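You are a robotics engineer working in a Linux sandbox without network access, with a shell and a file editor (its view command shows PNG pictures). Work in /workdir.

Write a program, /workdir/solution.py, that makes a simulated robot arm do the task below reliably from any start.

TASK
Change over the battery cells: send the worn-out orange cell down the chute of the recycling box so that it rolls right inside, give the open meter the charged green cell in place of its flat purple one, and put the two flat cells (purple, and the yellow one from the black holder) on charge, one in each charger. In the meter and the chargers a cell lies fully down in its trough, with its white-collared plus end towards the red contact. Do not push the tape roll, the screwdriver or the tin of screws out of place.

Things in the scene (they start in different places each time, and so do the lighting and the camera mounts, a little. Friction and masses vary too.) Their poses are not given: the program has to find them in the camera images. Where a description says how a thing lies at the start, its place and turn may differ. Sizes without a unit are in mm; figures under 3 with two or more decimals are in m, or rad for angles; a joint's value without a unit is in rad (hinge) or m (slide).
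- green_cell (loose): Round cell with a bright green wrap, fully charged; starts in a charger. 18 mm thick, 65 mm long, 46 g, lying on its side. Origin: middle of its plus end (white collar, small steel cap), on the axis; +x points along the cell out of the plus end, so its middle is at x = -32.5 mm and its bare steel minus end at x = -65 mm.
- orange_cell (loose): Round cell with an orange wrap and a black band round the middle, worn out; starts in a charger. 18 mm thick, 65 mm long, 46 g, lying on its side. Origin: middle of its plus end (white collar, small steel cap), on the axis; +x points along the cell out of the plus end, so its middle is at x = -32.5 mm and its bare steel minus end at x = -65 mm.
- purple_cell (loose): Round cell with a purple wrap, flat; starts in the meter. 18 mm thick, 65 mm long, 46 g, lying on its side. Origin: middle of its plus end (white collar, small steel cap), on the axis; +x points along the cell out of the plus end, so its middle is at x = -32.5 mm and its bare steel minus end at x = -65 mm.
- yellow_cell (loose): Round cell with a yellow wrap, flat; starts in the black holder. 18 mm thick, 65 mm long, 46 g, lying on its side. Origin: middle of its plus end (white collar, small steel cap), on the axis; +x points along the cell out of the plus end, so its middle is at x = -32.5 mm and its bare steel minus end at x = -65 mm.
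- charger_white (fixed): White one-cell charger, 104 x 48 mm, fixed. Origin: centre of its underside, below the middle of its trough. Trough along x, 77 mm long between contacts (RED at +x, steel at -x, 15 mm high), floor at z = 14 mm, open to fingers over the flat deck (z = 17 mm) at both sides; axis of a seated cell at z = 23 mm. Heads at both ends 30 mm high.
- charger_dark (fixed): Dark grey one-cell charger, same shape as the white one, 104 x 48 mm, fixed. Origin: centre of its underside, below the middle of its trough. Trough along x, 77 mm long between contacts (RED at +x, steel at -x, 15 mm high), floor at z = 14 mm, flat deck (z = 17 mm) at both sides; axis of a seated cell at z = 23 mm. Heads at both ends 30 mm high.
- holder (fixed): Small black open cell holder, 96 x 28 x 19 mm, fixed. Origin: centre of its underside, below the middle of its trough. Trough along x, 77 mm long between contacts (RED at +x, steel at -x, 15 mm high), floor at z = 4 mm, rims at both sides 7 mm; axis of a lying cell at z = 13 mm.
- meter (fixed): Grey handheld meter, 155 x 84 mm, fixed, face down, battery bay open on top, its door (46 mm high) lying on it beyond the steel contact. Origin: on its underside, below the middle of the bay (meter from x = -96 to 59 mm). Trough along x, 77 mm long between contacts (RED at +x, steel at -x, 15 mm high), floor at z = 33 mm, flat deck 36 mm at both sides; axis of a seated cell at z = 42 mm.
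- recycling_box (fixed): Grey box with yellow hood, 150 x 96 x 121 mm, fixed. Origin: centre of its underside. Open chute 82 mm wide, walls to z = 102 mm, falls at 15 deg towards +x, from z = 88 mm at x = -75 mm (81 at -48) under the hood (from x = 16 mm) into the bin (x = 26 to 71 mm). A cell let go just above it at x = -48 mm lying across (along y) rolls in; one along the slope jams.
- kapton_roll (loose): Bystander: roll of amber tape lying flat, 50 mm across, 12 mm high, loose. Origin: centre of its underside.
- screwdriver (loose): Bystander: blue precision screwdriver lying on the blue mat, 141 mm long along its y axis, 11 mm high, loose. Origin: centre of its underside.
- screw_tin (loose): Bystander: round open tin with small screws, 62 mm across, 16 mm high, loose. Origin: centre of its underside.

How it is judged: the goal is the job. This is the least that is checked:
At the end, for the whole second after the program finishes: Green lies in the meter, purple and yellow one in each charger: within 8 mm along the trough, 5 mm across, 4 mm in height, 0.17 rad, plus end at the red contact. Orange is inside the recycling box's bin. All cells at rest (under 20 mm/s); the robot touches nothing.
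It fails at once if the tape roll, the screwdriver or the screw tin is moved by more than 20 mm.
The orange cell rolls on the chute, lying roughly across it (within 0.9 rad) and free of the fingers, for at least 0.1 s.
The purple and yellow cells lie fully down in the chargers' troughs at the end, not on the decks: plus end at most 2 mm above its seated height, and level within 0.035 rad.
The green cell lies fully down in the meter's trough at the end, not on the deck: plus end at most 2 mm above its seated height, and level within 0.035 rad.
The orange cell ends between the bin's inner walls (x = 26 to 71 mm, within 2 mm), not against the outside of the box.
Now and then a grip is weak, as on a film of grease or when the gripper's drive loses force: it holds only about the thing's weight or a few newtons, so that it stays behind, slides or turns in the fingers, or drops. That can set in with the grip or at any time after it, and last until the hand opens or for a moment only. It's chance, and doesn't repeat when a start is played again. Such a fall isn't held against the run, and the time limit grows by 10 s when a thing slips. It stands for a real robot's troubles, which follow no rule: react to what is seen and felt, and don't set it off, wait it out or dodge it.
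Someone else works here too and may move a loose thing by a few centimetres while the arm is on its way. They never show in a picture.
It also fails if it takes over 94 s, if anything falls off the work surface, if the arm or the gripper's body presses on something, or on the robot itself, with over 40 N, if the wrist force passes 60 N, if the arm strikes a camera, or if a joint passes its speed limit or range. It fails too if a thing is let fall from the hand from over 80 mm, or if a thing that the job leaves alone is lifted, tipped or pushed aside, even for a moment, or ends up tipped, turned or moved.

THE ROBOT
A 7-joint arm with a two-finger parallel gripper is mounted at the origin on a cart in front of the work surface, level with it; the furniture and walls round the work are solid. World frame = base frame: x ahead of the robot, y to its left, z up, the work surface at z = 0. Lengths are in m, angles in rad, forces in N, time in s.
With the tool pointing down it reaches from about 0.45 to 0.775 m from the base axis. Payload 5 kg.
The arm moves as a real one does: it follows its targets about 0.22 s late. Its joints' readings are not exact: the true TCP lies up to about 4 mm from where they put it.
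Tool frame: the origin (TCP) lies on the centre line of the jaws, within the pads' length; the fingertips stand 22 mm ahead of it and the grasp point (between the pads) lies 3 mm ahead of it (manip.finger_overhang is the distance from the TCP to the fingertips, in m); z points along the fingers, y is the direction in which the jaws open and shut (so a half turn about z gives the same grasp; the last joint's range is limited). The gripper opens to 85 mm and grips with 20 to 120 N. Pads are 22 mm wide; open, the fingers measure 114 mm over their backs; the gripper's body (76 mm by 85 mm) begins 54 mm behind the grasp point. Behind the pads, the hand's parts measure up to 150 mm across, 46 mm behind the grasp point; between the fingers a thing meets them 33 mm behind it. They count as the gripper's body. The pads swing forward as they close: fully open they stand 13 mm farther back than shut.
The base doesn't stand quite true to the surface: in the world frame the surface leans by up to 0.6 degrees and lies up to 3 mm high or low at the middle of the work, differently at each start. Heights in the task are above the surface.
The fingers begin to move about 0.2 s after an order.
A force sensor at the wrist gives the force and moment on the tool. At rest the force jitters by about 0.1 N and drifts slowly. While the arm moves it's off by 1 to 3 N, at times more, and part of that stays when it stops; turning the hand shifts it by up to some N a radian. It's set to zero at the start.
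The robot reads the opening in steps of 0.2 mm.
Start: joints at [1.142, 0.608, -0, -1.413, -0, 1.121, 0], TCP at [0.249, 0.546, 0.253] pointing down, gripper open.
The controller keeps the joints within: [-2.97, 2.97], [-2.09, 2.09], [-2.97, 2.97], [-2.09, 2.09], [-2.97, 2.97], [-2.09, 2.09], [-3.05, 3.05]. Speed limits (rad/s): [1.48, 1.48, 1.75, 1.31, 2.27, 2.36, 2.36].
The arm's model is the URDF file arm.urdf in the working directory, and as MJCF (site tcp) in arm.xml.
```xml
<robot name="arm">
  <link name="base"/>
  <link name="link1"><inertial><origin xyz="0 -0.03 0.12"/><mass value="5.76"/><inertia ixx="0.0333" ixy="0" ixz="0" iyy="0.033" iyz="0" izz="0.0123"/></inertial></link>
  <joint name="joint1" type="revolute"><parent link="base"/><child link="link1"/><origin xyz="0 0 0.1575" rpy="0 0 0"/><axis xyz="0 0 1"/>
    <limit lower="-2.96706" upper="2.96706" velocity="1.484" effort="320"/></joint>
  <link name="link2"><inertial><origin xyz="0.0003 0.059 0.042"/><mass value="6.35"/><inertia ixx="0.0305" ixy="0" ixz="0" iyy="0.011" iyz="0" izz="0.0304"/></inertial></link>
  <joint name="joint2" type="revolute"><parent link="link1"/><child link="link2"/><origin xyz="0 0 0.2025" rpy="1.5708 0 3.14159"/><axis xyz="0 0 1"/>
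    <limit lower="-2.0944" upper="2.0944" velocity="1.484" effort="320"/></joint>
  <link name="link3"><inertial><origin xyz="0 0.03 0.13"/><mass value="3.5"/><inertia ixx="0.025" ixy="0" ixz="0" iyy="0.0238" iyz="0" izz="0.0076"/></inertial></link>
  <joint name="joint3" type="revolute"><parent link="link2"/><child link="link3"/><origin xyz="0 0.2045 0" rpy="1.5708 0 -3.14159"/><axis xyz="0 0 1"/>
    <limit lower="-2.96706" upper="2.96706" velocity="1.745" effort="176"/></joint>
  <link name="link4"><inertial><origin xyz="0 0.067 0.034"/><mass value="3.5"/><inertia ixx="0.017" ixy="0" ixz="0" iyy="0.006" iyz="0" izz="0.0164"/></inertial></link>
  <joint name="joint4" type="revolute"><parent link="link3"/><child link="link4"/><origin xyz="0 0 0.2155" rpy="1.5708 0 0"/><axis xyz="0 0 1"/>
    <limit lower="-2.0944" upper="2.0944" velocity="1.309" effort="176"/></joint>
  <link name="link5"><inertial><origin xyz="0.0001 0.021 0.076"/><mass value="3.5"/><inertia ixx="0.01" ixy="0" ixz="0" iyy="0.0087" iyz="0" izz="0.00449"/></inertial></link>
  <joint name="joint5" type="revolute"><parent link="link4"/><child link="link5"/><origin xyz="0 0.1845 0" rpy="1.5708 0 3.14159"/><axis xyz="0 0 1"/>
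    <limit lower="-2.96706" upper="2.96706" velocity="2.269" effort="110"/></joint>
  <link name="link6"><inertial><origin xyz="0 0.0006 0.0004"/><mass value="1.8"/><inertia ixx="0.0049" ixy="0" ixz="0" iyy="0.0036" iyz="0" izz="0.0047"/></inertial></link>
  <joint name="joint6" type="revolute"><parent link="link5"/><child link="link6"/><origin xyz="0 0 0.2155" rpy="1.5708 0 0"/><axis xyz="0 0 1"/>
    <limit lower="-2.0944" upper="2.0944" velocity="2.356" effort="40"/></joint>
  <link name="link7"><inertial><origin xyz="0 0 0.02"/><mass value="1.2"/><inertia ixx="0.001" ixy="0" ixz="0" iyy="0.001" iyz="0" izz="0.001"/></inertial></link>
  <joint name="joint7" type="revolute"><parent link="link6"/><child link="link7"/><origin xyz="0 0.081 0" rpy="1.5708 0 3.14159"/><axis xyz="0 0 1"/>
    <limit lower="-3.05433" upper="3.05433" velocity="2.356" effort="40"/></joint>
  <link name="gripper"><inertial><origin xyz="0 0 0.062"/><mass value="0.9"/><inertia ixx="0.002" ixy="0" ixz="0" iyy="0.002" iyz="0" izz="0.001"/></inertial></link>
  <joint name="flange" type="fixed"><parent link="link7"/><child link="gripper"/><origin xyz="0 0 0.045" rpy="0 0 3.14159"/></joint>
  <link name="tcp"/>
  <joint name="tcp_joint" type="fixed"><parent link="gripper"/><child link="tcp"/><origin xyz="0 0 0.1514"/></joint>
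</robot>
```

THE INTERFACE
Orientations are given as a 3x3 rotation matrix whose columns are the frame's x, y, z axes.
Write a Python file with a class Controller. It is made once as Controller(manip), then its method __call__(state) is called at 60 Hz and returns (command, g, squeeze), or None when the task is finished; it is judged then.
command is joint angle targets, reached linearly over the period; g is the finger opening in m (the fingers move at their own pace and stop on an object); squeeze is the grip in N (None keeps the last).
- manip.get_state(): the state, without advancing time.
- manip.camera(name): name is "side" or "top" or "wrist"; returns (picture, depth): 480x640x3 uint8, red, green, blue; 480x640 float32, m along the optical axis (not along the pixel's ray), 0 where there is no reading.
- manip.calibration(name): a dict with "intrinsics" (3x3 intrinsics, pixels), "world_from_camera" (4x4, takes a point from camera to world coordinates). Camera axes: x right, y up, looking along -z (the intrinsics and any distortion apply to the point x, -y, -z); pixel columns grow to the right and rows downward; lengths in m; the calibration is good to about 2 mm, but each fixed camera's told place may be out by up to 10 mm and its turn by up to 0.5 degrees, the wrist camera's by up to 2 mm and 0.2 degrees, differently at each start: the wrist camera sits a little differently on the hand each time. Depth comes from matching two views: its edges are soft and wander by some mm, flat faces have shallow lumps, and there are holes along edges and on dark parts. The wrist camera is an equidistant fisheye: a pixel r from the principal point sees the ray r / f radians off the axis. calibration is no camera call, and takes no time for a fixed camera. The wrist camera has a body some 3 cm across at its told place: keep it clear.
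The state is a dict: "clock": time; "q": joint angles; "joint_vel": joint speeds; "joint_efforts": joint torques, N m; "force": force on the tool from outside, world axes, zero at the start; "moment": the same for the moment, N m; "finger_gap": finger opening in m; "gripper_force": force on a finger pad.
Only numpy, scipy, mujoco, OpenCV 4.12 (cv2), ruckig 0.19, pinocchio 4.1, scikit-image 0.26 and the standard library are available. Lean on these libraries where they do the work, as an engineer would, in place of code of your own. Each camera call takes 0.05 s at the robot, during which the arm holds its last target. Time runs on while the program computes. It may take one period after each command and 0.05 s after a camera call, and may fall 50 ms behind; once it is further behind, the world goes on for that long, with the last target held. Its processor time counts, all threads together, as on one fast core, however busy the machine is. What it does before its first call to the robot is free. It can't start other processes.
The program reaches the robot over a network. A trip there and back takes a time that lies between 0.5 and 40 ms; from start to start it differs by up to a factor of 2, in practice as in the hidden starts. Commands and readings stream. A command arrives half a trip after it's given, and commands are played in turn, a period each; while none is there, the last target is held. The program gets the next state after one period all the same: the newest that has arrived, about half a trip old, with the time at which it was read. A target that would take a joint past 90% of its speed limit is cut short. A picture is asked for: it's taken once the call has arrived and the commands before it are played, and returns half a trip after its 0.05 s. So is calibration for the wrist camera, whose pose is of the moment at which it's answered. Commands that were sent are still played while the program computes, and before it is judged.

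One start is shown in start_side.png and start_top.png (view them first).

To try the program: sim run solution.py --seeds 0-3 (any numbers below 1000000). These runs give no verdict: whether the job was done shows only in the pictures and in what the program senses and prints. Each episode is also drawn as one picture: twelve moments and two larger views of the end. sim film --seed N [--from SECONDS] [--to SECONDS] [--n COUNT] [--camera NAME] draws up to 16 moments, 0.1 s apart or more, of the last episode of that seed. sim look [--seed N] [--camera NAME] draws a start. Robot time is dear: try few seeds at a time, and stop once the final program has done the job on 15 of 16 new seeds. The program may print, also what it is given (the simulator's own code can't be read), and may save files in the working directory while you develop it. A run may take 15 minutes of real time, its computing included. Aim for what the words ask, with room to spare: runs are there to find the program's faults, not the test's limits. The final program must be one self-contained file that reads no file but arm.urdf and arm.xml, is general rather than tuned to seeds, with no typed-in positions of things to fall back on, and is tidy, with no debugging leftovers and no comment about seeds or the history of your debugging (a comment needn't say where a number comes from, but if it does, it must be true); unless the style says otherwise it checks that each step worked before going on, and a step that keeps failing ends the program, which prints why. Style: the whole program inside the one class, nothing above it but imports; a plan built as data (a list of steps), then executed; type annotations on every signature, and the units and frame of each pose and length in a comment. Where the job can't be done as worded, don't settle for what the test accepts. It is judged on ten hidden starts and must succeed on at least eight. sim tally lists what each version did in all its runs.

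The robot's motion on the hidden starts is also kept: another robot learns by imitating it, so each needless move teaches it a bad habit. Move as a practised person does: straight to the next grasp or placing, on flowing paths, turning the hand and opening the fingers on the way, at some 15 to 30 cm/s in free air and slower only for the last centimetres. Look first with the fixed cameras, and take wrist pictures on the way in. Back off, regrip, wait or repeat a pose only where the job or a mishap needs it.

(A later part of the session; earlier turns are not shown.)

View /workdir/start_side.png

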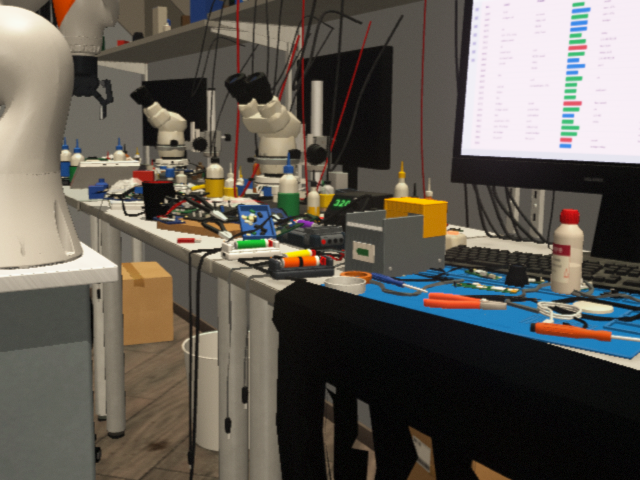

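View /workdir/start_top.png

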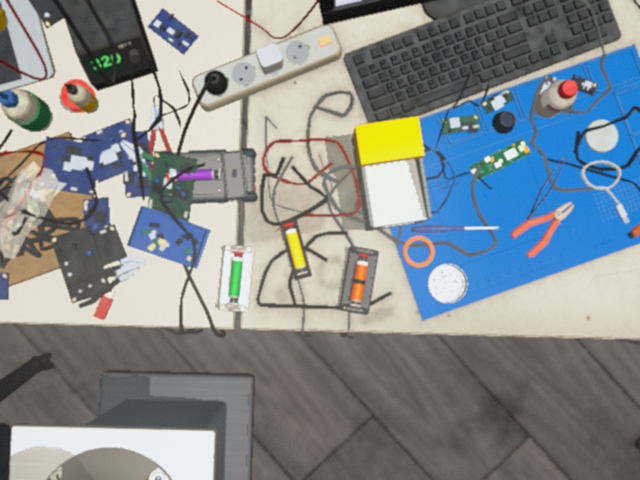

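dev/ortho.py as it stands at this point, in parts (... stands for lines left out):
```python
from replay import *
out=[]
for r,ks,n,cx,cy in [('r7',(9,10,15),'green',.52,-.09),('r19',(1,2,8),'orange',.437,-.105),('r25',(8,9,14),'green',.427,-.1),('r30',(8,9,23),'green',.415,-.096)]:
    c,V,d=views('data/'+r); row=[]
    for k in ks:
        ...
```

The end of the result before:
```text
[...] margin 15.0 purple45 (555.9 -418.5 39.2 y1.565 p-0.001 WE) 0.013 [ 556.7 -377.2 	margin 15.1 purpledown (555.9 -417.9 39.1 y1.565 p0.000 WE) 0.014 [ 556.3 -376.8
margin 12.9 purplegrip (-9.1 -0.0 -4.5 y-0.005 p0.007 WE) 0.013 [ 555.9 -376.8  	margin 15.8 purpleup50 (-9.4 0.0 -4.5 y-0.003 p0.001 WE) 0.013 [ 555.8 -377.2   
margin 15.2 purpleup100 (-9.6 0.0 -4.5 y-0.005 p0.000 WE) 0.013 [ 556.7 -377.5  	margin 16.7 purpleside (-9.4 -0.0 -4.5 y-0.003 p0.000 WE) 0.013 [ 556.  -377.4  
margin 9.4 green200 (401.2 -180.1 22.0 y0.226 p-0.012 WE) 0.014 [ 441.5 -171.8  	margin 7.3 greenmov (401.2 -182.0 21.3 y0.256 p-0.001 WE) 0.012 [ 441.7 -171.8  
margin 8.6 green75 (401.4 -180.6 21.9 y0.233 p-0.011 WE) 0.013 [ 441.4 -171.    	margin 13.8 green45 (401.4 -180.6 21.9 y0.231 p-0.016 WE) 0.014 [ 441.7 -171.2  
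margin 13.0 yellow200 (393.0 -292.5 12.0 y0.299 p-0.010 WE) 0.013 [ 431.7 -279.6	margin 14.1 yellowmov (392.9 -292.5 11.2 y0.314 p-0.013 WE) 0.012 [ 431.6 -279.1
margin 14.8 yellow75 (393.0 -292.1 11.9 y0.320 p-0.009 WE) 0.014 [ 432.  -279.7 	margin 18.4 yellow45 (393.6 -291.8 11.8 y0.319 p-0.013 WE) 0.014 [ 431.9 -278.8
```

```bash
cd /workdir; cat > /tmp/e.py <<'E'
exec(open('/workdir/dev/ed.py').read())
rep("print('margin',round(scores[0].max()-scores[1].max(),1),end=' ')\n        ","")
rep('''            middle = np.median(points, axis=0)
            inner = points[np.abs(points[:, 2] - middle[2]) < (0.03 if held else 0.015)]
''','''            middle, saturation = np.median(points, axis=0), view.hsv[pixels][:, 1]
            vivid = 0.85 * np.percentile(saturation, 75)    # duller clutter may touch the patch
            inner = points[(np.abs(points[:, 2] - middle[2]) < (0.03 if held else 0.015))
                           & (saturation > vivid)]
''')
rep("self._fit_cylinder(view, name, pixels, full)","self._fit_cylinder(view, self._mask(view, name) * (full | (view.hsv[..., 1] > vivid)),\n                                          pixels, full)")
rep("def _fit_cylinder(self, view: View, name: str, pixels: tuple,","def _fit_cylinder(self, view: View, mask: np.ndarray, pixels: tuple,")
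rep('''& self._mask(view, name)
        if not full:
            patch[view.hsv[..., 1] < 0.85 * np.percentile(view.hsv[pixels][:, 1], 75)] = 0
''','''& mask
''')
between("    def _pick(","        self.visited.add",'''    def _pick(self, step: Step) -> Generator[None, None, None]:
        self.opening, along = self.OPENING, 0.0
        if self.top_shift is None or not self.cells[step.cell].whole:
            yield from self._travel(self._above(self._grasp_pose(step, along)), early=0.45)
            self._sight_ahead(self._wrist_view(), step)
        for _ in range(3):
            aim = self._grasp_pose(step, along)
            yield from self._travel(self._above(aim))
            view = self._wrist_view()
            if not self._sight(view, step):
                raise self.Mishap("it is not where it was")
            if not self._in_place(self.cells[step.cell], step.source):
                along, self.opening = self._free_grip(view, step)
            grasp = self._grasp_pose(step, along)
            if self._distance(aim, grasp) < 0.010:
                break
        else:
            raise self.Mishap("it keeps moving")
        yield from self._descend(grasp)
        yield from self._grip()
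''')
rep('''    def _place(self, step: Step) -> Generator[None, None, None]:
''','''    def _place(self, step: Step) -> Generator[None, None, None]:
        if not self.held.whole:
            yield from self._travel(self._above(self._release_pose(step.target)), early=0.7)
            self._sight_held(self._wrist_view(), step)
''')
rep('''    def _grasp_pose(self, step: Step) -> np.ndarray:
        """Hand pose on the cell's middle, the way round that needs least turning overall."""''','''    def _grasp_pose(self, step: Step, along: float) -> np.ndarray:
        """Hand pose `along` (m) from the cell's middle, the way round that needs least turning."""''')
rep("tips = cell.centre - (0.0, 0.0, self.BITE)","tips = cell.centre + along * cell.axis - (0.0, 0.0, self.BITE)")
rep('''    def _release_pose(''','''    def _free_grip(self, view: View, step: Step) -> tuple[float, float]:
        """Place along a stray cell (m) and opening (m) at which the hand has most room."""
        cell = self.cells[step.cell]
        x, y, z = ((self._cloud(view, 2) - cell.centre) @ self._level_frame(cell.axis)).T
        near = (np.abs(x) < 0.04) & (np.abs(y) > 0.0125) & (np.abs(y) < 0.03) & (z < 0.02)
        x, y, z = x[near], np.abs(y[near]), z[near]
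        options = []
        for along in (0.0, 0.008, -0.008, 0.016, -0.016, 0.022, -0.022):
            grasp = self._grasp_pose(step, along)
            hand = self._outline_points(grasp[None, :3])[0]
            low = self.outline[:, 2] + grasp[3] < self.HOOD_TOP
            if any(self._over_box(np.append(spot, 0.0), 0.003) for spot in hand[low]) and (
                    not self._over_box(cell.centre, 0.0)):
                continue
            for opening in (self.OPENING, 0.026):
                under = (np.abs(x - along) < 0.013) & (y < opening / 2.0 + 0.009)
                # m by which things under the fingers stand higher than the fingertips would
                blocked = np.sort(np.append(z[under], np.full(15, -1.0)))[-15] + self.BITE - along * cell.axis[2]
                options.append((max(blocked, -0.001) + 0.05 * abs(along) - 0.01 * opening, along, opening))
        if not options:
            raise self.Failure(f"the {step.cell} cell lies too close to the box for the hand")
        return min(options)[1:]

    def _release_pose(''')
between('''        radius, azimuth, twist = path.T[:, :, None]''','''    def _map_index''','''        below = self.heights[self._map_index(self._outline_points(path))]
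        return (below - self.outline[:, 2]).max(axis=1, initial=0.0) + self.MARGIN

    def _outline_points(self, path: np.ndarray) -> np.ndarray:
        """World (x, y) in m of the hand's outline for each (radius, azimuth, twist) of a path."""
        radius, azimuth, twist = path.T[:, :, None]
        spots = (radius * np.exp(1j * azimuth)
                 + (self.outline[:, 0] + 1j * self.outline[:, 1]) * np.exp(1j * (azimuth - twist)))
        return np.stack([spots.real, spots.imag], axis=-1)

''')
between('''    def _sight(self''','''        if step.source in self.visited:''','''    def _sight_ahead(self, view: View, step: Step) -> None:
        """A look from afar: at a partly hidden cell, and at any that shows the top camera's error."""
        for other in [step] + [other for other in self.PLAN if other != step]:
            if not self.cells[other.cell].whole:
                if other == step:
                    self._sight(view, step)
            elif self.top_shift is None:
                cell = self._find_close(view, other.cell, self.cells[other.cell], 0.06)
                if cell is not None and cell.whole and self._lies_in(cell, self.seats[other.source], None):
                    self._shift_layout(cell.centre - self.top_seats[other.source].centre)

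    def _sight(self, view: View, step: Step) -> bool:
        """Measures the cell to be picked and, on the first approach, the trough it lies in."""
        last = self.cells[step.cell]
        cell = self._find_close(view, step.cell, last, 0.09)
        if cell is not None:
            if (last.ended and not (cell.whole or last.whole) and cell.axis @ last.axis > 0.9
                    and np.linalg.norm(cell.centre - last.centre) < 0.012):
                # Two looks at a sliver of the cell are better than one.
                cell = cell._replace(centre=(cell.centre + last.centre) / 2.0,
                                     axis=self._level_frame(cell.axis + last.axis)[:, 0])
            self.cells[step.cell] = cell
''')
rep('''        seen, top = self.seats[step.source], self.top_seats[step.source]
        if top.whole and seen.ended:
            self._shift_layout(seen.centre - top.centre, step)
''','''        self.measured.add(step.source)
        seen, top = self.seats[step.source], self.top_seats[step.source]
        if top.whole and seen.whole:
            self._shift_layout(seen.centre - top.centre)
''')
rep("def _shift_layout(self, shift: np.ndarray, measured: Step)","def _shift_layout(self, shift: np.ndarray)")
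rep("if step != measured and step.source not in self.visited:","if step.source not in self.measured:")
rep('''        self.visited: set[str] = set()                  # troughs measured by the wrist camera
''','''        self.measured: set[str] = set()                 # troughs seen by the wrist camera
        self.emptied: set[str] = set()                  # troughs whose first cell was gripped
''')
rep("self.visited.add(step.source)","self.emptied.add(step.source)")
rep("in self.visited:","in self.emptied:")
rep('''                seat = self.seats[step.source]
                self.cells[step.cell] = self.seats[step.source] = seat._replace(centre=seat.centre + change)
''','''                seat = self.seats[step.source]
                self.seats[step.source] = seat._replace(centre=seat.centre + change)
                if self.cells[step.cell] is seat:
                    self.cells[step.cell] = self.seats[step.source]
''')
save()
t=open('/workdir/dev/tail.py').read()
t=t.replace("def _shift_layout(s,sh,m): s.say('   shift',(sh*1000).round(1)); super()._shift_layout(sh,m)","def _free_grip(s,v,st):\n        r=super()._free_grip(v,st); s.say('   grip',r); return r")
open('/workdir/dev/tail.py','w').write(t)
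E
python /tmp/e.py; python dev/ortho.py; dev/go.sh 3,4,12,30 | cut -c1-150
```

```text
r7 9 (520.5 -84.8 23.9 y-0.067 p0.000 -E)
r7 10 (520.4 -91.7 24.5 y-0.292 p0.000 -E)
r7 15 (518.1 -85.1 24.7 y-0.052 p-0.000 -E)
r19 1 (437.1 -105.5 21.2 y0.003 p-0.000 -E)
r19 2 (439.2 -105.5 21.8 y-0.063 p-0.000 --)
r19 8 (435.0 -104.4 22.5 y-0.001 p-0.000 -E)
r25 8 (427.3 -97.8 22.2 y-0.015 p-0.000 -E)
r25 9 (428.0 -98.4 22.8 y-0.057 p-0.000 -E)
r25 14 (426.6 -98.8 22.1 y-0.051 p-0.000 -E)
r30 8 (418.7 -95.8 19.6 y-0.103 p-0.000 -E)
r30 9 (419.1 -94.1 19.0 y-0.066 p-0.000 -E)
r30 23 (415.1 -95.3 19.2 y-0.153 p-0.000 -E)
seed 3: ran (28.17 s, 0.2 s of it while the program computed)
  peaks (forces smoothed over 0.04 s; joint_speed as a share of its limit): {'wrist_N': 9.91, 'joint_speed': 0.67}
  printed:
    4.37 #1 orange  (384.1 -359.8 18.4 y-0.180 p-0.000 -E)
    4.37 #1 purple  (556.8 -422.8 37.7 y1.744 p0.008 WE)
    5.11 #2 orange  (383.5 -359.7 17.6 y-0.171 p-0.004 WE)
    7.80 #3 orange held (0.3 -0.0 -2.8 y-0.008 p-0.006 WE)
    7.80    chute [ 0.  -1.3  1.2]
    9.19 #4 orange  None
    10.57 #5 purple  (556.6 -425.4 36.8 y1.748 p-0.005 WE)
    13.63 #6 purple held (0.0 -0.0 -3.9 y0.003 p0.002 WE)
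    13.63    seat (383.5 -359.7 17.6 y-0.171 p0.000 WE) -> (384.0 -359.7 17.6 y-0.158 p0.000 WE)
    14.99 #7 purple  (384.4 -359.9 17.1 y-0.161 p0.002 WE)
    16.25 #8 green  (388.4 -193.5 18.3 y0.049 p0.009 WE)
    19.36 #9 green held (-0.1 -0.1 -2.9 y0.000 p-0.005 WE)
    19.36    seat (556.6 -425.4 36.8 y1.748 p0.000 WE) -> (556.4 -424.7 36.8 y1.747 p0.000 WE)
    20.70 #10 green  (556.5 -424.6 37.9 y1.753 p-0.005 WE)
    22.50 #11 yellow  (371.4 -275.5 8.0 y-0.213 p0.009 WE)
    24.71 #12 yellow held (-0.3 -0.1 -2.8 y-0.006 p-0.002 WE)
    24.71    seat (388.4 -193.5 18.3 y0.049 p0.000 WE) -> (388.9 -193.4 18.3 y0.059 p0.000 WE)
    26.06 #13 yellow  (388.6 -193.2 17.9 y0.047 p-0.002 WE)
    All four cells are in place.
    /workdir/data/run_1799216992429712179
seed 4: ran (26.96 s, 0.23 s of it while the program computed)
  peaks (forces smoothed over 0.04 s; joint_speed as a share of its limit): {'wrist_N': 9.41, 'joint_speed': 0.67}
  printed:
    3.64 #1 orange  (414.7 -188.3 24.8 y-0.151 p-0.006 WE)
    4.15 #2 orange  (413.9 -188.0 24.0 y-0.163 p-0.009 WE)
    7.22 #3 orange held (-0.3 -0.0 -3.1 y-0.002 p0.009 WE)
    7.22    chute [-0.  -0.2  0.1]
    8.61 #4 orange  None
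    9.82 #5 purple  (554.2 -113.5 41.5 y1.529 p0.000 -E)
    10.52 #6 purple  (555.0 -113.8 41.8 y1.515 p-0.000 -E)
    12.52 #7 purple held (-2.1 -0.0 -3.2 y-0.003 p0.004 WE)
    13.32 #8 purple held (-2.1 0.0 -3.2 y-0.006 p0.005 WE)
    13.32    seat (413.9 -188.0 24.0 y-0.163 p0.000 WE) -> (414.0 -187.9 24.0 y-0.154 p0.000 WE)
    14.64 #9 purple  (414.3 -188.0 23.9 y-0.151 p-0.002 WE)
    15.62 #10 green  (497.3 -282.1 23.3 y-0.201 p-0.011 WE)
    18.33 #11 green held (1.0 -0.1 -3.2 y0.003 p0.009 WE)
    18.33    seat (554.5 -115.7 41.6 y1.522 p0.000 -E) -> no contact
    19.65 #12 green  (554.8 -114.1 41.5 y1.531 p-0.000 -E)
    21.27 #13 yellow  (391.3 -343.5 14.1 y0.050 p-0.012 WE)
    23.51 #14 yellow held (-0.1 -0.0 -3.2 y-0.005 p0.007 WE)
    23.51    seat (497.3 -282.1 23.3 y-0.201 p0.000 WE) -> (497.4 -282.3 23.3 y-0.217 p0.000 WE)
    24.83 #15 yellow  (498.0 -282.4 23.3 y-0.197 p-0.010 WE)
    All four cells are in place.
    /workdir/data/run_1799216992342630140
seed 12: stopped at 25.83 s: the arm or the gripper's body pressed on something with over 40 N (gripper body on recycling_box_c7) (25.83 s)
  peaks (forces smoothed over 0.04 s; joint_speed as a share of its limit): {'wrist_N': 40.85, 'joint_speed': 0.67}
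  printed:
    3.84 #1 orange  (434.9 -263.3 23.5 y-0.014 p-0.000 WE)
    4.43 #2 orange  (434.7 -263.6 22.6 y-0.024 p0.007 WE)
    At 5.9 s, orange cell: it slipped from the fingers.
    6.62 #3 orange  (434.6 -263.7 22.5 y-0.043 p0.009 WE)
    6.83 #4 orange  (434.7 -263.6 22.7 y-0.036 p0.004 WE)
    7.34 #5 orange  (434.6 -263.8 22.0 y-0.033 p0.006 WE)
    9.83 #6 orange held (0.0 0.0 -3.5 y-0.008 p-0.001 WE)
    9.83    chute [ 0.  -0.8 -0.4]
    11.25 #7 orange  None
    13.28 #8 purple  (562.1 -419.4 42.6 y1.543 p0.001 WE)
    16.16 #9 purple held (0.1 -0.1 -3.0 y0.001 p0.006 WE)
    16.16    seat (434.7 -263.6 22.6 y-0.024 p0.000 WE) -> (435.8 -263.7 22.6 y-0.024 p0.000 WE)
    17.48 #10 purple  (436.1 -263.5 22.2 y-0.021 p0.005 WE)
    18.48 #11 green  (395.2 -370.7 22.7 y0.231 p0.005 WE)
    21.07 #12 green held (-0.1 -0.0 -2.9 y0.002 p-0.002 WE)
    21.07    seat (562.1 -419.4 42.6 y1.543 p0.000 WE) -> (562.1 -418.1 42.6 y1.548 p0.000 WE)
    22.39 #13 green  (562.2 -418.2 42.5 y1.545 p-0.005 WE)
    24.38 #14 yellow  (401.1 -182.7 11.4 y-0.142 p0.009 WE)
    At 24.5 s, yellow cell: the hand met something on the way down.
    24.93 #15 yellow  (400.7 -182.8 12.3 y-0.131 p-0.002 WE)
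    25.13 #16 yellow  (400.9 -182.8 12.2 y-0.135 p0.003 WE)
    25.69 #17 yellow  (400.9 -182.8 12.1 y-0.133 p0.010 WE)
    At 25.8 s, yellow cell: the hand met something on the way down.
seed 30: ran (35.78 s, 0.49 s of it while the program computed)
  peaks (forces smoothed over 0.04 s; joint_speed as a share of its limit): {'wrist_N': 15.52, 'joint_speed': 0.67}
  printed:
    4.37 #1 orange  (402.5 -372.1 21.4 y-0.215 p0.011 WE)
    5.19 #2 orange  (402.0 -370.8 20.1 y-0.229 p0.006 WE)
    8.03 #3 orange held (0.0 -0.2 0.1 y-0.001 p0.008 WE)
    8.03    chute [-0.  -0.8  1.2]
    9.38 #4 orange  None
    10.72 #5 purple  (523.9 -220.6 39.1 y1.528 p-0.006 WE)
    13.46 #6 purple held (-0.3 -0.1 -3.8 y0.008 p0.003 WE)
    13.46    seat (402.0 -370.8 20.1 y-0.229 p0.000 WE) -> (402.0 -370.8 20.1 y-0.233 p0.000 WE)
    14.82 #7 purple  (401.9 -370.8 20.2 y-0.214 p0.000 WE)
    16.00 #8 green  (409.5 -94.9 19.4 y-0.120 p-0.000 --)
    16.73 #9 green  (419.2 -93.9 19.0 y-0.063 p-0.000 -E)
    17.89 #10 green  (419.1 -94.8 19.9 y-0.106 p-0.000 -E)
    20.15 #11 green held (-2.4 -0.1 -3.3 y-0.011 p-0.012 WE)
    20.98 #12 green held (-2.0 -0.2 -3.3 y-0.006 p-0.009 WE)
    20.98    seat (523.9 -220.6 39.1 y1.528 p0.000 WE) -> (523.8 -221.6 39.1 y1.531 p0.000 WE)
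    22.33 #13 green  (524.0 -221.8 40.1 y1.526 p-0.009 WE)
    23.75 #14 yellow  (384.4 -288.1 10.5 y-0.085 p0.005 WE)
    26.54 #15 yellow held (-0.2 -0.0 -2.8 y0.001 p-0.010 WE)
    26.54    seat (417.2 -94.1 19.4 y-0.084 p0.000 -E) -> no contact
    27.88 #16 yellow  (416.7 -100.7 20.1 y-0.354 p0.000 -E)
    At 27.9 s, yellow cell: it did not come to lie in the green's charger.
    28.27 #17 yellow  (416.5 -100.7 19.6 y-0.363 p-0.000 -E)
    28.53 #18 yellow  (416.9 -100.5 19.5 y-0.369 p-0.000 -E)
    28.85 #19 yellow  (416.8 -99.9 19.5 y-0.361 p-0.000 -E)
    29.54 #20 yellow  (419.3 -94.2 19.7 y-0.065 p-0.000 -E)
    29.54    grip (-0.022, 0.036)
    30.70 #21 yellow  (419.1 -94.3 19.8 y-0.087 p-0.000 -E)
    30.70    grip (-0.022, 0.026)
    31.69 #22 yellow held (21.5 -3.2 -5.3 y-0.124 p-0.111 -E)
    At 32.2 s, yellow cell: it slipped from the fingers.
    32.91 #23 yellow  (418.0 -94.3 19.5 y-0.081 p-0.000 -E)
    33.17 #24 yellow  (418.0 -94.3 19.6 y-0.078 p0.000 -E)
    All four cells are in place.
    /workdir/data/run_1799216992037099285
seed 3 drawn, picture: /workdir/pics/film_47_3.png
seed 4 drawn, picture: /workdir/pics/film_47_4.png
seed 12 drawn, picture: /workdir/pics/film_47_12.png
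seed 30 drawn, picture: /workdir/pics/film_47_30.png
4 run
```

```bash
cd /workdir; rm -r data/r30; mv data/run_1799216992037099285 data/r30b; cat > dev/v9.py <<'E'
from off import *
c,d=load('data/s1.pkl'); c._survey(); P={p['name']:p for p in d['pics']}
for n,(im,dep) in [('open',d['wrist'][0]),('40',P['green200']['im']),('16',P['orangeside']['im'])]:
    W=((c.wrist_rays*dep[...,None])@c.wrist_mount[:3,:3].T+c.wrist_mount[:3,3])*1000
    ok=cv2.erode(((dep>.02)&(dep<.15)).astype('u1'),np.ones((3,3)))>0; Q=W[ok]; h=-Q[:,2]
    print(n,' '.join('%d:%.0f/%.0f'%(a,np.percentile(abs(Q[k,1]),99.5),np.percentile(Q[k&(abs(Q[:,1])>np.percentile(abs(Q[k,1]),99.5)-12),0],98)) for a in range(10,110,5) for k in [(abs(h-a)<2.5)] if k.sum()>30))
for s in range(32):
    c,d=load(f'data/start{s}.pkl'); c._survey(); B=np.linalg.inv(c.box); o=[]
    for n,p in c.seats.items():
        x,y,_,_=B@np.append(p.centre,1); dd=np.hypot(max(abs(x)-.075,0),max(abs(y)-.048,0))
        if dd<.08: o.append((n,round(x*1e3),round(y*1e3),round(dd*1e3)))
    if o: print(s,o)
E
python dev/v9.py; python dev/vc.py data/r30b:9,16,20,23
```

View /workdir/pics/a.png

View /workdir/pics/film_47_12.png

```text
open 15:44/8 20:48/11 25:55/11 30:56/11 35:57/11 40:56/11 45:55/11 50:53/11 55:72/9 60:73/12 65:74/14 70:73/12 75:72/12 80:71/12 85:71/12 90:70/13 95:70/13 100:70/13 105:70/13
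40 10:31/11 15:33/11 20:33/11 25:33/11 30:33/11 35:32/11 40:40/12 45:49/10 50:54/13 55:54/13 60:54/12 65:58/12 70:58/12 75:59/12 80:61/12 85:63/13 90:64/13 95:65/13 100:66/14 105:63/13
16 10:18/28 15:20/11 20:20/11 25:21/11 30:21/11 35:20/11 40:27/12 45:39/12 50:41/13 55:43/13 60:46/12 65:51/12 70:52/12 75:55/12 80:58/12 85:61/13 90:63/14 95:63/13 100:59/12 105:19/20
1 [("green's charger", -154, 32, 79)]
11 [("orange's charger", -148, 31, 73)]
12 [('holder', -67, -97, 49)]
13 [("green's charger", -151, 21, 76)]
15 [("orange's charger", -148, 68, 76), ('holder', -31, 119, 71)]
17 [("orange's charger", -148, 9, 73)]
20 [("green's charger", -154, 37, 79)]
21 [("orange's charger", -153, 32, 78), ('holder', -150, -70, 78)]
23 [("orange's charger", -142, 65, 69)]
24 [('holder', -145, -71, 73)]
28 [("green's charger", -127, 72, 57)]
31 [("green's charger", -39, 98, 50)]
```

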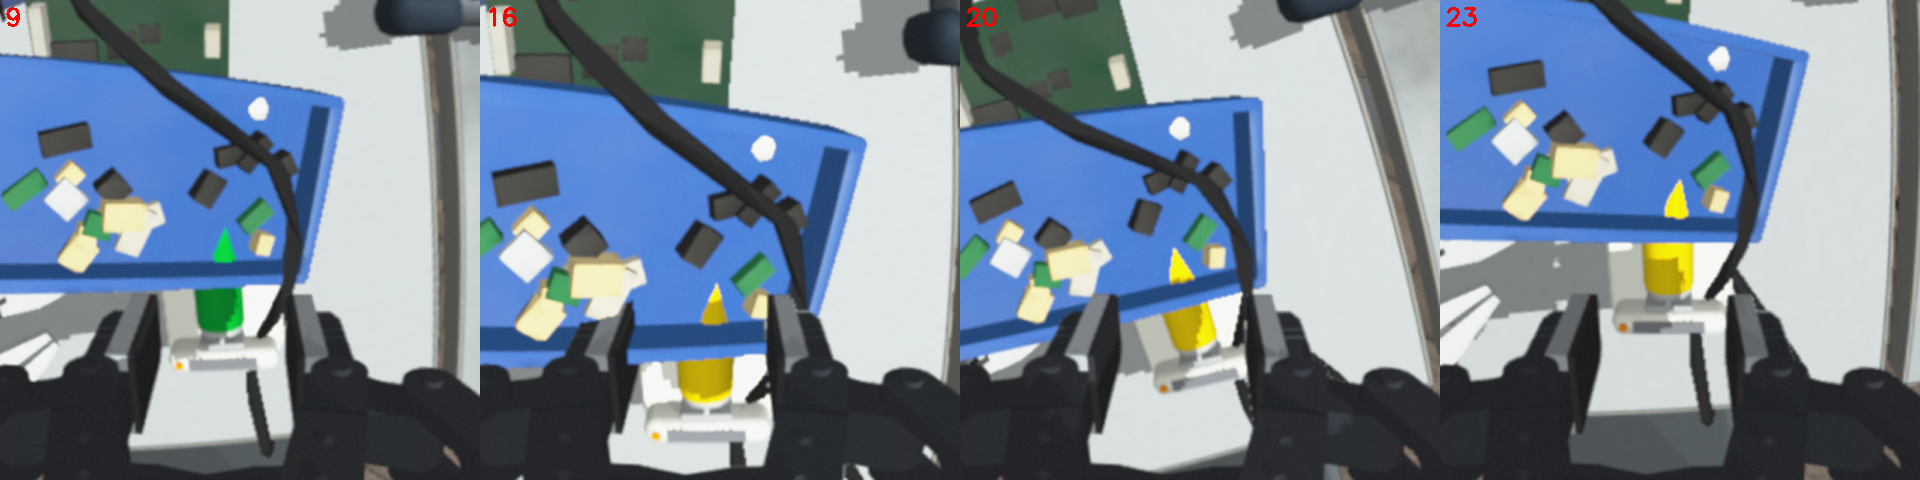

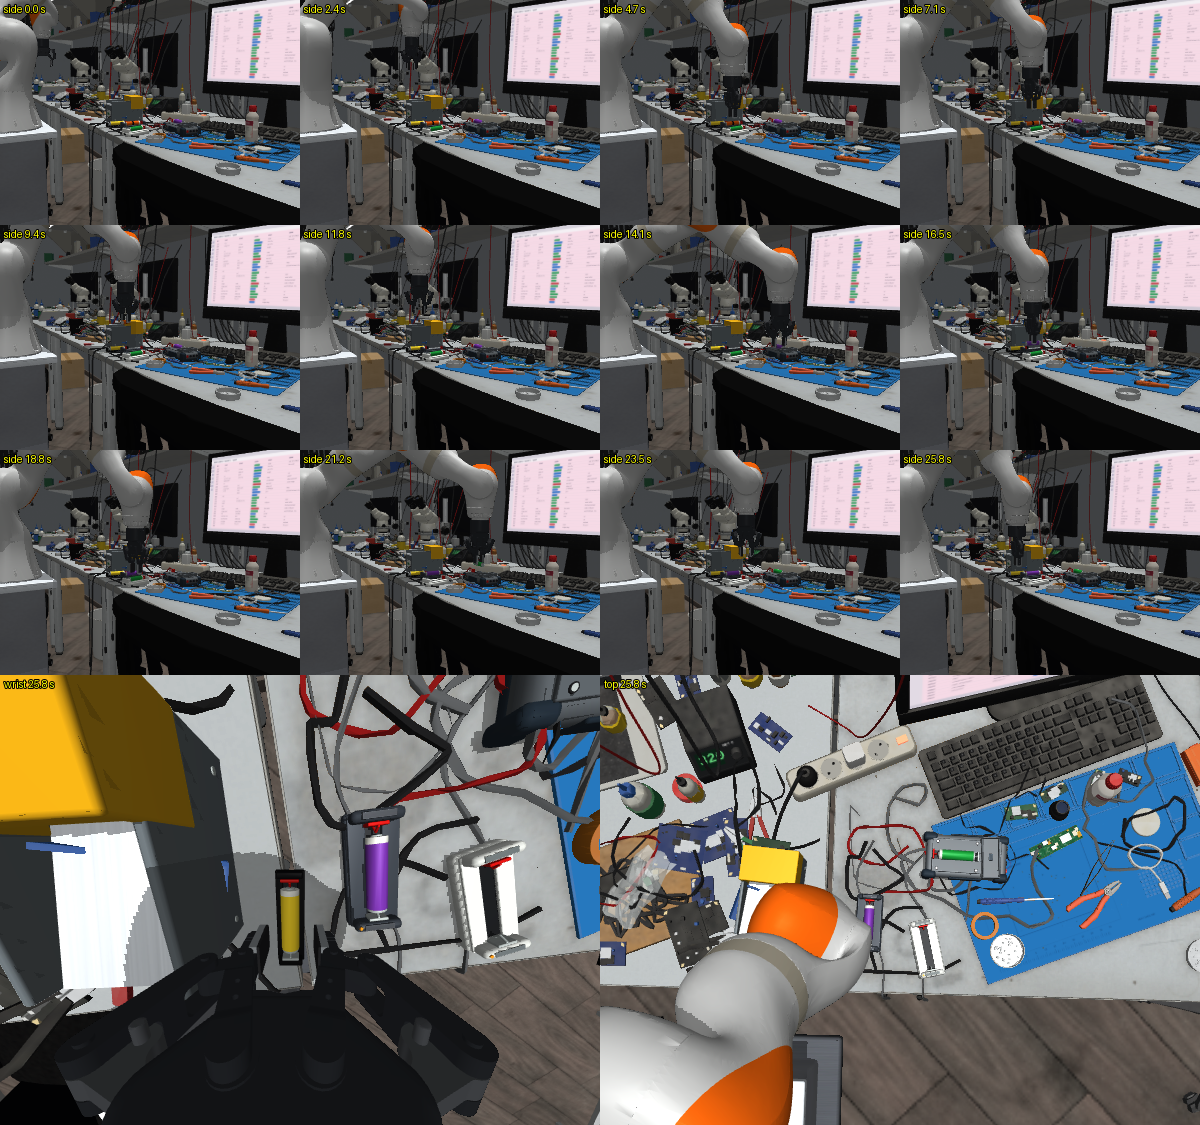

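```bash
cd /workdir; cat > /tmp/e.py <<'E'
exec(open('/workdir/dev/ed.py').read())
rep("from scipy.optimize import least_squares\n","from scipy.optimize import least_squares\nfrom scipy.spatial.transform import Rotation\n")
between("    (radius, azimuth, twist, height): cyl",'    """\n\n    class Step','''    (radius, azimuth, twist, roll, height): radius, azimuth and height are that origin's
    cylindrical world coordinates, twist is the azimuth less the heading of tool x, and roll
    leans the hand about tool x, away from pointing straight down.
''')
rep("    BIN_X = (0.016, 0.075)\n","    HOOD_X, BOX_HALF = 0.016, (0.075, 0.048)\n")
between("    OPENING = 0.036","    # Motion.",'''    OPENING = 0.036                 # m, to come down round a cell and to let it go
    NARROW_OPENING = 0.025          # m, the same where room is short
    CHUTE_OPENING = 0.050           # m, so that the cell can roll off under the finger
    EMPTY_GAP = 0.011               # m; the fingers hold nothing below this
    BITE = 0.0035                   # m, fingertips below a cell's axis
    DECK = 0.006                    # m, the decks below a seated cell's axis
    PAD = 0.0065                    # m, thickness of a fingertip
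    PAD_CORNER = (0.0104, -0.0182)  # m, tool x and z of an open pad's corner in the depth picture
    # Half width of the finger linkage, m: (height over the tips, when shut, gain per m of opening).
    LINKAGE = [(0.0, 0.007, 0.5), (0.012, 0.013, 0.5), (0.036, 0.013, 0.5), (0.045, 0.031, 0.45),
               (0.065, 0.047, 0.3), (0.085, 0.060, 0.1), (0.105, 0.063, 0.08)]
    # Undersides of a held cell, the gripper's body and the camera, m: tool x range, half width,
    # height over the tips.
    UNDERSIDES = [(-0.033, 0.033, 0.009, -0.006), (-0.038, 0.038, 0.043, 0.072),
                  (0.055, 0.088, 0.024, 0.125)]
    ROLLS = sorted(np.linspace(-0.3, 0.3, 31).round(2), key=abs)    # rad, least first

''')
rep("TWIST_SPEED, TWIST_RANGE = 1.6, 3.0         # rad/s, rad","TWIST_SPEED, ROLL_SPEED = 1.6, 0.4          # rad/s\n    TWIST_RANGE = 3.0               # rad")
between("        self.outline = np.array(","        self.cells: dict",'''        self.outlines = {opening: self._outline(opening)
                         for opening in (self.OPENING, self.NARROW_OPENING)}

        self.state = manip.get_state()
        tool = self._tool(self.state["q"])
        self.motion = np.zeros((3, 5))      # commanded hand pose, its speed and acceleration
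        self.motion[0] = self._hand_pose(tool[:3, 3], tool[:3, 0])
        self.opening = float(self.state["finger_gap"])      # m, commanded

''')
rep('''            print(f"Stopped: {failure}.")
''','''            print(f"Stopped: {failure}.")
            self.held = None
''')
between("    def _pick(","        yield from self._descend(grasp)",'''    def _pick(self, step: Step) -> Generator[None, None, None]:
        along, widest = 0.0, self.OPENING
        if self.top_shift is None or not self.cells[step.cell].whole:
            aim, self.opening = self._grasp_pose(step, along, widest)
            yield from self._travel(self._above(aim), early=0.45)
            self._sight_ahead(self._wrist_view(), step)
        for _ in range(3):
            aim, self.opening = self._grasp_pose(step, along, widest)
            yield from self._travel(self._above(aim))
            view = self._wrist_view()
            if not self._sight(view, step):
                raise self.Mishap("it is not where it was")
            cell = self.cells[step.cell]
            if cell.whole and not self._in_place(cell, step.source):
                along, widest = self._free_grip(view, cell)
            grasp, self.opening = self._grasp_pose(step, along, widest)
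            if self._distance(aim, grasp) < 0.012:
                break
        else:
            raise self.Mishap("it keeps moving")
''')
rep("range(round(1.2 / self.PERIOD))","range(round(0.8 / self.PERIOD))")
rep('''    def _grip(self) -> Generator[None, None, None]:
        self.opening = 0.0
''','''    def _grip(self) -> Generator[None, None, None]:
        opening, self.opening = self.opening, 0.0
''')
rep("        yield from self._let_go(self.OPENING)\n","        yield from self._let_go(opening)\n")
rep("self._above(self._release_pose(step.target))","self._above(self._release_pose(step.target)[0])")
rep("aim = self._release_pose(step.target)","aim, _ = self._release_pose(step.target)")
rep("release = self._release_pose(step.target)","release, opening = self._release_pose(step.target)")
rep("self._distance(aim, release) < 0.010","self._distance(aim, release) < 0.012")
rep('''        rolls = step.target == "chute"
        yield from self._let_go(self.CHUTE_OPENING if rolls else self.OPENING)
''','''        yield from self._let_go(opening)
        rolls = step.target == "chute"
''')
between("        self.opening = self.OPENING\n        here =","            cell = yield from self._watch",'''        self.opening = max(self.opening, self.NARROW_OPENING)
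        radius, azimuth, twist = self.motion[0, :3]
        over_box = self._over_box(self._position(self.motion[0]), 0.03)
        yield from self._move_up(0.02)
        for swing in (None, 0.0, 0.35, -0.35):
            if swing is not None:
                lookout = np.array([radius, azimuth + swing, twist, 0.0, self.LOOKOUT])
                yield from self._travel(lookout, arrival=0.0)
''')
rep("and lookout is not None:","and swing is not None:")
rep("    MARGIN = 0.018 ","    LOOKOUT = 0.22                  # m, height from which a lost cell is looked for\n    MARGIN = 0.018 ")
between('''        if target == "chute":
            x = (np.linalg.inv''','''        seat = self.seats[target]
        along''','''        if target == "chute":
            return self._over_box(cell.centre, 0.0) and self._in_box_frame(cell.centre)[0] > self.HOOD_X
''')
rep("return along < 0.03 and across < 0.006 and up < 0.0025","return along < 0.03 and across < 0.010 and up < 0.0022")
between("    def _over_box(","    # ------------------------------------------------------------------ where",'''    def _in_box_frame(self, points: np.ndarray) -> np.ndarray:
        return (points - self.box[:3, 3]) @ self.box[:3, :3]

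    def _over_box(self, points: np.ndarray, margin: float) -> np.ndarray:
        return (np.abs(self._in_box_frame(points)[..., :2]) - margin < self.BOX_HALF).all(axis=-1)

''')
between("    def _grasp_pose(","    @staticmethod\n    def _level_frame",'''    def _grasp_pose(self, step: Step, along: float, widest: float) -> tuple[np.ndarray, float]:
        """Hand pose and opening (m) to grip a cell `along` (m) from its middle.

        Of the two ways round it takes the one that needs least turning up to the placing.
        """
        cell, seat = self.cells[step.cell], self._seat(step.target)
        centre = cell.centre + along * cell.axis
        if not self.REACH[0] < np.hypot(*centre[:2]) < self.REACH[1]:
            raise self.Failure(f"the {step.cell} cell lies out of reach")
        options = []
        for way in (1.0, -1.0):
            pose = self._hand_pose(centre - (0.0, 0.0, self.BITE), way * cell.axis)
            twist = self._hand_pose(seat.centre, seat.axis * (1 if step.target == "chute" else way))[2]
            cost = abs(pose[2] - self.motion[0, 2]) + abs(twist - pose[2])
            cost += 100.0 * (abs(pose[2]) > self.TWIST_RANGE) + 10.0 * (abs(twist) > self.TWIST_RANGE)
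            options.append((cost, way, pose))
        _, way, pose = min(options)
        roll, opening = (0.0, widest) if self._over_box(centre, 0.0) else self._lean_from_box(pose, widest)
        room = self.DECK if self._in_place(cell, step.source) else self.RADIUS
        bite = np.clip(room - self._dip(roll, opening), 0.0015, self.BITE)
        pose[3] = roll
        tips = centre + bite * self._tool(self._joints(pose))[:3, 2]
        return self._hand_pose(tips, way * cell.axis, roll), opening

    def _free_grip(self, view: View, cell: Pose) -> tuple[float, float]:
        """Place along a stray cell (m) and opening (m) at which the fingers have most room."""
        x, y, z = ((self._cloud(view, 2) - cell.centre) @ self._level_frame(cell.axis)).T
        near = (np.abs(x) < 0.04) & (np.abs(y) > 0.0125) & (np.abs(y) < 0.03) & (z < 0.02)
        x, y, z = x[near], np.abs(y[near]), z[near]
        options = []
        for along in (0.0, 0.008, -0.008, 0.016, -0.016, 0.022, -0.022):
            for opening in (self.OPENING, self.NARROW_OPENING):
                under = (np.abs(x - along) < 0.013) & (y < opening / 2.0 + self.PAD + 0.002)
                highest = np.sort(np.append(z[under], np.full(15, -1.0)))[-15]      # bar outliers
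                intrusion = max(highest - along * cell.axis[2] + self.BITE, -0.001)
                options.append((intrusion + 0.05 * abs(along) - 0.01 * opening, along, opening))
        return min(options)[1:]

    def _release_pose(self, target: str) -> tuple[np.ndarray, float]:
        """Hand pose that puts the held cell's lowest point just over its place, and opening (m)."""
        seat, held = self._seat(target), self.held
        if target == "chute":
            heading, drop, roll, opening = seat.axis, 0.004, 0.0, self.CHUTE_OPENING
        else:
            heading, drop = np.copysign(1.0, held.axis[0]) * seat.axis, 0.001
            upright = self._hand_pose(seat.centre - held.centre[0] * heading - (0.0, 0.0, self.BITE), heading)
            roll, opening = self._lean_from_box(upright, self.OPENING)
        turn = self._tool(self._joints(self._hand_pose(seat.centre, heading, roll)))[:3, :3]
        tilt = abs((turn @ held.axis)[2])
        sag = self.HALF_LENGTH * tilt + self.RADIUS * (np.sqrt(1.0 - tilt ** 2) - 1.0)
        tips = seat.centre + (0.0, 0.0, sag + drop) - turn @ held.centre
        tips[2] = max(tips[2], seat.centre[2] + max(drop - self.BITE, self._dip(roll, opening) - self.DECK))
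        return self._hand_pose(tips, heading, roll), opening

    def _lean_from_box(self, pose: np.ndarray, widest: float) -> tuple[float, float]:
        """Least roll (rad), and the opening (m), that keep the wide upper hand off the box.

        A round cell is gripped just as well by a hand that is rolled about its axis.
        """
        for opening, rolls in ((widest, [0.0]), (self.NARROW_OPENING, self.ROLLS)):
            path = np.tile(pose[:4], (len(rolls), 1))
            path[:, 3] = rolls
            points = self._hand_points(path, opening) + (0.0, 0.0, pose[4])
            x, _, z = np.moveaxis(self._in_box_frame(points), -1, 0)
            top = np.where(x > self.HOOD_X - 0.004, self.HOOD_TOP, self.WALL_TOP)
            clear = ~(self._over_box(points, 0.005) & (z < top + 0.004)).any(axis=1)
            if clear.any():
                return rolls[np.argmax(clear)], opening
        raise self.Failure("the cell or its trough is too close to the box for the hand")

    def _dip(self, roll: float, opening: float) -> float:
        """Height (m) that the tool's origin needs over a surface for the lower finger to clear it."""
        return (opening / 2.0 + self.PAD) * abs(np.sin(roll)) + 0.001

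    def _above(self, pose: np.ndarray) -> np.ndarray:
        return pose + (0.0, 0.0, 0.0, 0.0, self.HOVER)

    @staticmethod
    def _hand_pose(tips: np.ndarray, heading: np.ndarray, roll: float = 0.0) -> np.ndarray:
        """Hand pose with the fingertips at a point (m) and tool x along a direction."""
        azimuth = np.arctan2(tips[1], tips[0])
        twist = (azimuth - np.arctan2(heading[1], heading[0]) + np.pi) % (2.0 * np.pi) - np.pi
        return np.array([np.hypot(tips[0], tips[1]), azimuth, twist, roll, tips[2]])

    @staticmethod
    def _position(pose: np.ndarray) -> np.ndarray:
        return np.array([pose[0] * np.cos(pose[1]), pose[0] * np.sin(pose[1]), pose[4]])

    @staticmethod
    def _distance(a: np.ndarray, b: np.ndarray) -> np.ndarray:
        """Level distance (m) between hand poses; turns count by what cell and knuckles sweep."""
        d = a - b
        return np.sqrt(d[..., 0] ** 2 + (b[0] * d[..., 1]) ** 2
                       + (0.035 * (d[..., 1] - d[..., 2])) ** 2 + (0.08 * d[..., 3]) ** 2)

''')
between("    def _measured_pose(","    @staticmethod\n    def _profile",'''    def _joints(self, pose: np.ndarray) -> np.ndarray:
        """Joint angles for a hand pose, with the elbow straight up."""
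        radius, azimuth, twist, roll, height = pose
        # `turn` and `wrist` (m) are in the world frame turned by the azimuth.
        turn = Rotation.from_euler("ZX", (-twist, np.pi + roll))
        cramped = self.UPRIGHT_RADIUS - radius + self.hand * turn.as_matrix()[0, 2]
        turn = Rotation.from_euler("Y", np.arcsin(max(cramped, 0.0) / self.hand)) * turn
        wrist = (radius, 0.0, height - self.shoulder) - self.hand * turn.as_matrix()[:, 2]
        a, b = self.upper_arm, self.forearm
        swing = np.arctan2(wrist[1], wrist[0])
        elbow = np.arccos(min((wrist @ wrist - a ** 2 - b ** 2) / (2.0 * a * b), 0.995))
        shoulder = (np.arctan2(np.hypot(*wrist[:2]), wrist[2])
                    - np.arctan2(b * np.sin(elbow), a + b * np.cos(elbow)))
        forearm = Rotation.from_euler("ZY", (swing, shoulder + elbow))
        q5, q6, q7 = (forearm.inv() * turn * Rotation.from_euler("Z", np.pi)).as_euler("ZYZ")
        q7 = np.clip(twist + (q7 - twist + np.pi) % (2.0 * np.pi) - np.pi, -self.TWIST_RANGE, self.TWIST_RANGE)
        return np.array([azimuth + swing, shoulder, 0.0, -elbow, q5, q6, q7])

    def _outline(self, opening: float) -> np.ndarray:
        """Points (m, tool frame) on the hand as seen from below, at an opening (m)."""
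        levels, shut, gain = np.transpose(self.LINKAGE)
        slabs = [(-0.014, 0.014, np.interp(height, levels, shut + gain * opening), height)
                 for height in np.linspace(0.0, levels[-1], 22)]
        return np.array([(x, y, -height) for x0, x1, half, height in slabs + self.UNDERSIDES
                         for x in np.linspace(x0, x1, 2 + int((x1 - x0) / 0.016))
                         for y in np.linspace(-half, half, 2 + int(half / 0.008))])

    def _hand_points(self, path: np.ndarray, opening: float) -> np.ndarray:
        """The outline in the world (m; z from the fingertips) along (radius, azimuth, twist, roll)."""
        radius, azimuth, twist, roll = path.T
        turns = Rotation.from_euler("ZX", np.column_stack([azimuth - twist, np.pi + roll])).as_matrix()
        tips = np.column_stack([radius * np.cos(azimuth), radius * np.sin(azimuth), 0.0 * radius])
        return tips[:, None] + self.outlines[opening] @ turns.transpose(0, 2, 1)

''')
between("    def _level_profile(","    def _height_profile",'''    def _level_profile(self, goal: np.ndarray) -> Trajectory:
        """Motion of all but the height, from the present command to a hand pose."""
        radius = max(goal[0], self.motion[0, 0])
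        way = np.abs(goal[:2] - self.motion[0, :2]) * (1.0, radius)
        share = np.maximum(way / (np.linalg.norm(way) + 1e-9), 0.4) / (1.0, radius)
        return self._profile(self.motion[:, :4], goal[:4],
                             np.append(self.SPEED * share, (self.TWIST_SPEED, self.ROLL_SPEED)),
                             np.array([0.8, 0.8 / radius, 5.0, 2.0]))

''')
between("    def _clear_heights(","    def _map_index",'''    def _clear_heights(self, path: np.ndarray) -> np.ndarray:
        """Least fingertip height (m) for each (radius, azimuth, twist, roll) of a path."""
        points = self._hand_points(path, self.OPENING)
        return (self.heights[self._map_index(points[..., :2])] - points[..., 2]).max(axis=1) + self.MARGIN

''')
rep("times[between], self._clear_heights(path[between])","times[between], self._clear_heights(path)[between]")
rep('''                self.motion[:] = 0.0
                self.motion[0] = self._measured_pose() + (0.0, 0.0, 0.0, 0.008)
''','''                self.motion[1:] = 0.0
                self.motion[0, 4] = self._tool(self.state["q"])[2, 3] + 0.008
''')
s=s.replace("self.motion[:, :3]","self.motion[:, :4]").replace("self.motion[:, 3:]","self.motion[:, 4:]").replace("self.motion[0, 3]","self.motion[0, 4]").replace("goal[3]","goal[4]").replace("self.motion[1:, :3]","self.motion[1:, :4]").replace("path, self.motion[0, :3]","path, self.motion[0, :4]").replace("path, goal[:3]","path, goal[:4]")
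between("    def _find_close(","    def _fit_cylinder",'''    def _find_close(self, view: View, name: str, expected: Pose, within: float,
                    held: bool = False) -> Pose | None:
        """Pose of a cell in a wrist view, within a level distance (m) of where it is expected.

        Mere pieces of a cell count only at the expected place: clutter has the same colours.
        """
        near, mask, pieces = expected.centre, self._mask(view, name), []
        heights = (near[2] - 0.03, near[2] + 0.05) if held else (-0.005, 0.115)
        for pixels, points in self._blobs(view, name, heights, near, within)[:5]:
            middle = np.median(points, axis=0)
            inner = points[(np.abs(points[:, 2] - middle[2]) < (0.03 if held else 0.015))
                           & (view.hsv[pixels][:, 1] > self._vivid(view, pixels))]
            if len(inner) < 15 or np.hypot(*middle[:2]) > self.REACH[1]:
                continue
            _, length, width = self._spread(inner[:, :2])
            if length > 0.075 or width > 0.028:
                continue
            if held or (length > 0.045 and width > 0.013):
                cell = self._fit_cell(view, mask, pixels, expected.axis, level=False)
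                if cell is not None and cell.whole:
                    return cell
            if (np.linalg.norm(middle[:2] - near[:2]) < 0.045
                    and abs(middle[2] - self.RADIUS - near[2]) < 0.010):
                pieces.append(pixels)
        if held or not pieces:
            return None
        pixels = tuple(np.hstack(pieces))
        mask *= view.hsv[..., 1] > self._vivid(view, pixels)
        cell = self._fit_cell(view, mask, pixels, expected.axis, level=True)
        return cell and cell._replace(whole=False)

    @staticmethod
    def _vivid(view: View, pixels: tuple) -> float:
        """The saturation that parts a patch of wrap from duller clutter touching it."""
        return 0.85 * np.percentile(view.hsv[pixels][:, 1], 75)

    def _fit_cell(self, view: View, mask: np.ndarray, pixels: tuple, likely_axis: np.ndarray,
                  level: bool) -> Pose | None:
        cylinder = self._fit_cylinder(view, mask, pixels, level)
        if cylinder is None:
            return None
        point, axis = cylinder
        return self._find_ends(view, mask, point, np.copysign(1.0, axis @ likely_axis) * axis)

''')
rep("                      full: bool) ->","                      level: bool) ->")
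rep("A patch that is not `full` says little about tilt and is taken to lie level.","Small pieces say little about tilt: with `level` there is taken to be none.")
rep("np.where(full | (beside < middle[2] - 0.009), -0.0012, 0.0)","np.where(level & (beside > middle[2] - 0.009), 0.0, -0.0012)")
rep("guess[1] * full","0.0 if level else guess[1]")
between("        if full:\n            frames","        inwards =",'''        if level:
            frames = [self._level_frame(self._level_frame(direction) @ (np.cos(turn), np.sin(turn), 0.0))
                      for turn in np.radians([0.0, 60.0, 120.0])]
        else:
            frames = [np.linalg.qr(np.column_stack([direction, eye - middle]), mode="complete")[0]]
''')
rep('''    def _find_ends(self, view: View, name: str, point: np.ndarray, axis: np.ndarray) -> Pose:
        """Slides the pattern of wrap, collar and free space along the axis, both ways round."""''','''    def _find_ends(self, view: View, mask: np.ndarray, point: np.ndarray, axis: np.ndarray) -> Pose:
        """Slides the pattern of wrap, collar and free space along the axis, both ways round.

        The plus end stays where `axis` points unless the picture clearly says otherwise.
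        """''')
rep("(self._mask(view, name)[pixels] > 0) & np.isfinite","(mask[pixels] > 0) & np.isfinite")
rep("        if cell is None or not cell.whole:\n            return      # clutter","        if cell is None:\n            return      # clutter")
rep("x, y, z = ((self._cloud(view, 3) - origin) @ turn).T","x, y, z = self._in_box_frame(self._cloud(view, 3)).T")
rep("(view.camera[:3, 3] - origin) @ turn[:, 1])","self._in_box_frame(view.camera[:3, 3])[1])")
rep('''        turn, origin = self.box[:3, :3], self.box[:3, 3]
''','')
rep("            origin += turn @ (0.0, np.median(y[crest]) - side * self.WALL_Y, np.median(over_floor[floor]))","            error = (0.0, np.median(y[crest]) - side * self.WALL_Y, np.median(over_floor[floor]))\n            self.box[:3, 3] += self.box[:3, :3] @ error")
save()
t=open('/workdir/dev/tail.py').read()
t=t.replace("    def fault(","    def _descend(s,g):\n        if g[3]: s.say('   roll',g[3],s.opening)\n        yield from super()._descend(g)\n    def fault(")
open('/workdir/dev/tail.py','w').write(t)
E
python /tmp/e.py; sed -i "s/('r30',(8,9,23)/('r30b',(8,9,16)/" dev/ortho.py; python dev/ortho.py; cat > dev/v10.py <<'E'
from off import *
c,d=load('data/start31.pkl'); c._survey()
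for p in ([.6,1.142,0,0,.23],[.5,-.5,-2,.2,.02],[.43,-.3,.5,-.3,.02],[.38,-.3,2.9,.1,.01],[.75,-.3,-2.9,0,.22],[.34,-.3,1.5,.3,.005]):
    p=np.array(p); q=c._joints(p); T=c._tool(q); print(q,c._hand_pose(T[:3,3],T[:3,0],-np.arcsin(T[2,1])))
for s in range(32):
    c,d=load(f'data/start{s}.pkl'); c._survey()
    for st in c.PLAN:
        t=time.process_time(); g,o=c._grasp_pose(st,0,.036); t=time.process_time()-t
        if g[3] or o<.036: print(s,st.cell,g,o,t)
t=time.process_time(); n=sum(1 for _ in c._travel(c._above(g))); print(n,time.process_time()-t, len(c.outlines[.036]))
E
python dev/v10.py
```

```text
r7 9 (520.8 -84.8 23.9 y-0.067 p0.000 -E)
r7 10 (520.7 -91.8 24.5 y-0.292 p0.000 -E)
r7 15 (518.3 -85.1 24.7 y-0.052 p-0.000 -E)
r19 1 (437.1 -105.5 21.2 y0.003 p-0.000 -E)
r19 2 (439.2 -105.5 21.8 y-0.063 p-0.000 --)
r19 8 (435.0 -104.4 22.5 y-0.001 p-0.000 -E)
r25 8 (427.8 -97.8 22.2 y-0.015 p-0.000 -E)
r25 9 (428.5 -98.4 22.8 y-0.057 p-0.000 -E)
r25 14 (426.8 -98.8 22.1 y-0.051 p-0.000 -E)
r30b 8 (408.5 -94.7 19.4 y-0.120 p-0.000 --)
r30b 9 (419.5 -93.9 19.0 y-0.063 p-0.000 -E)
r30b 16 (417.0 -100.8 20.1 y-0.354 p0.000 -E)
[ 1.142   0.6092  0.     -1.4145  0.      1.1179  0.    ] [ 0.6    1.142 -0.     0.     0.23 ]
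[-0.4554  0.8559  0.     -1.6501 -0.1017  0.8239 -1.8792] [ 0.5  -0.5  -2.    0.2   0.02]
[-0.1371  0.7735  0.     -1.8864 -0.3682  0.7039  0.9712] [ 0.43 -0.3   0.5  -0.3   0.02]
[-0.2313  0.7157  0.     -2.0489 -0.173   0.5308  3.    ] [ 0.38   -0.3     2.7788  0.0404  0.01  ]
[-0.3     1.0082  0.     -0.7249  0.      1.4085 -2.9   ] [ 0.75 -0.3  -2.9   0.    0.22]
[-0.3146  0.7589  0.     -2.0222  0.0267  0.6665  1.4683] [ 0.34   -0.3     1.5125 -0.3035  0.005 ]
12 yellow [ 0.4396 -0.4134 -0.2606  0.22    0.0115] 0.025 0.005565841000000127
31 green [ 0.6152 -0.5547 -0.619  -0.18    0.0214] 0.025 0.006115928999999909
238 0.008467328000000052 566
```

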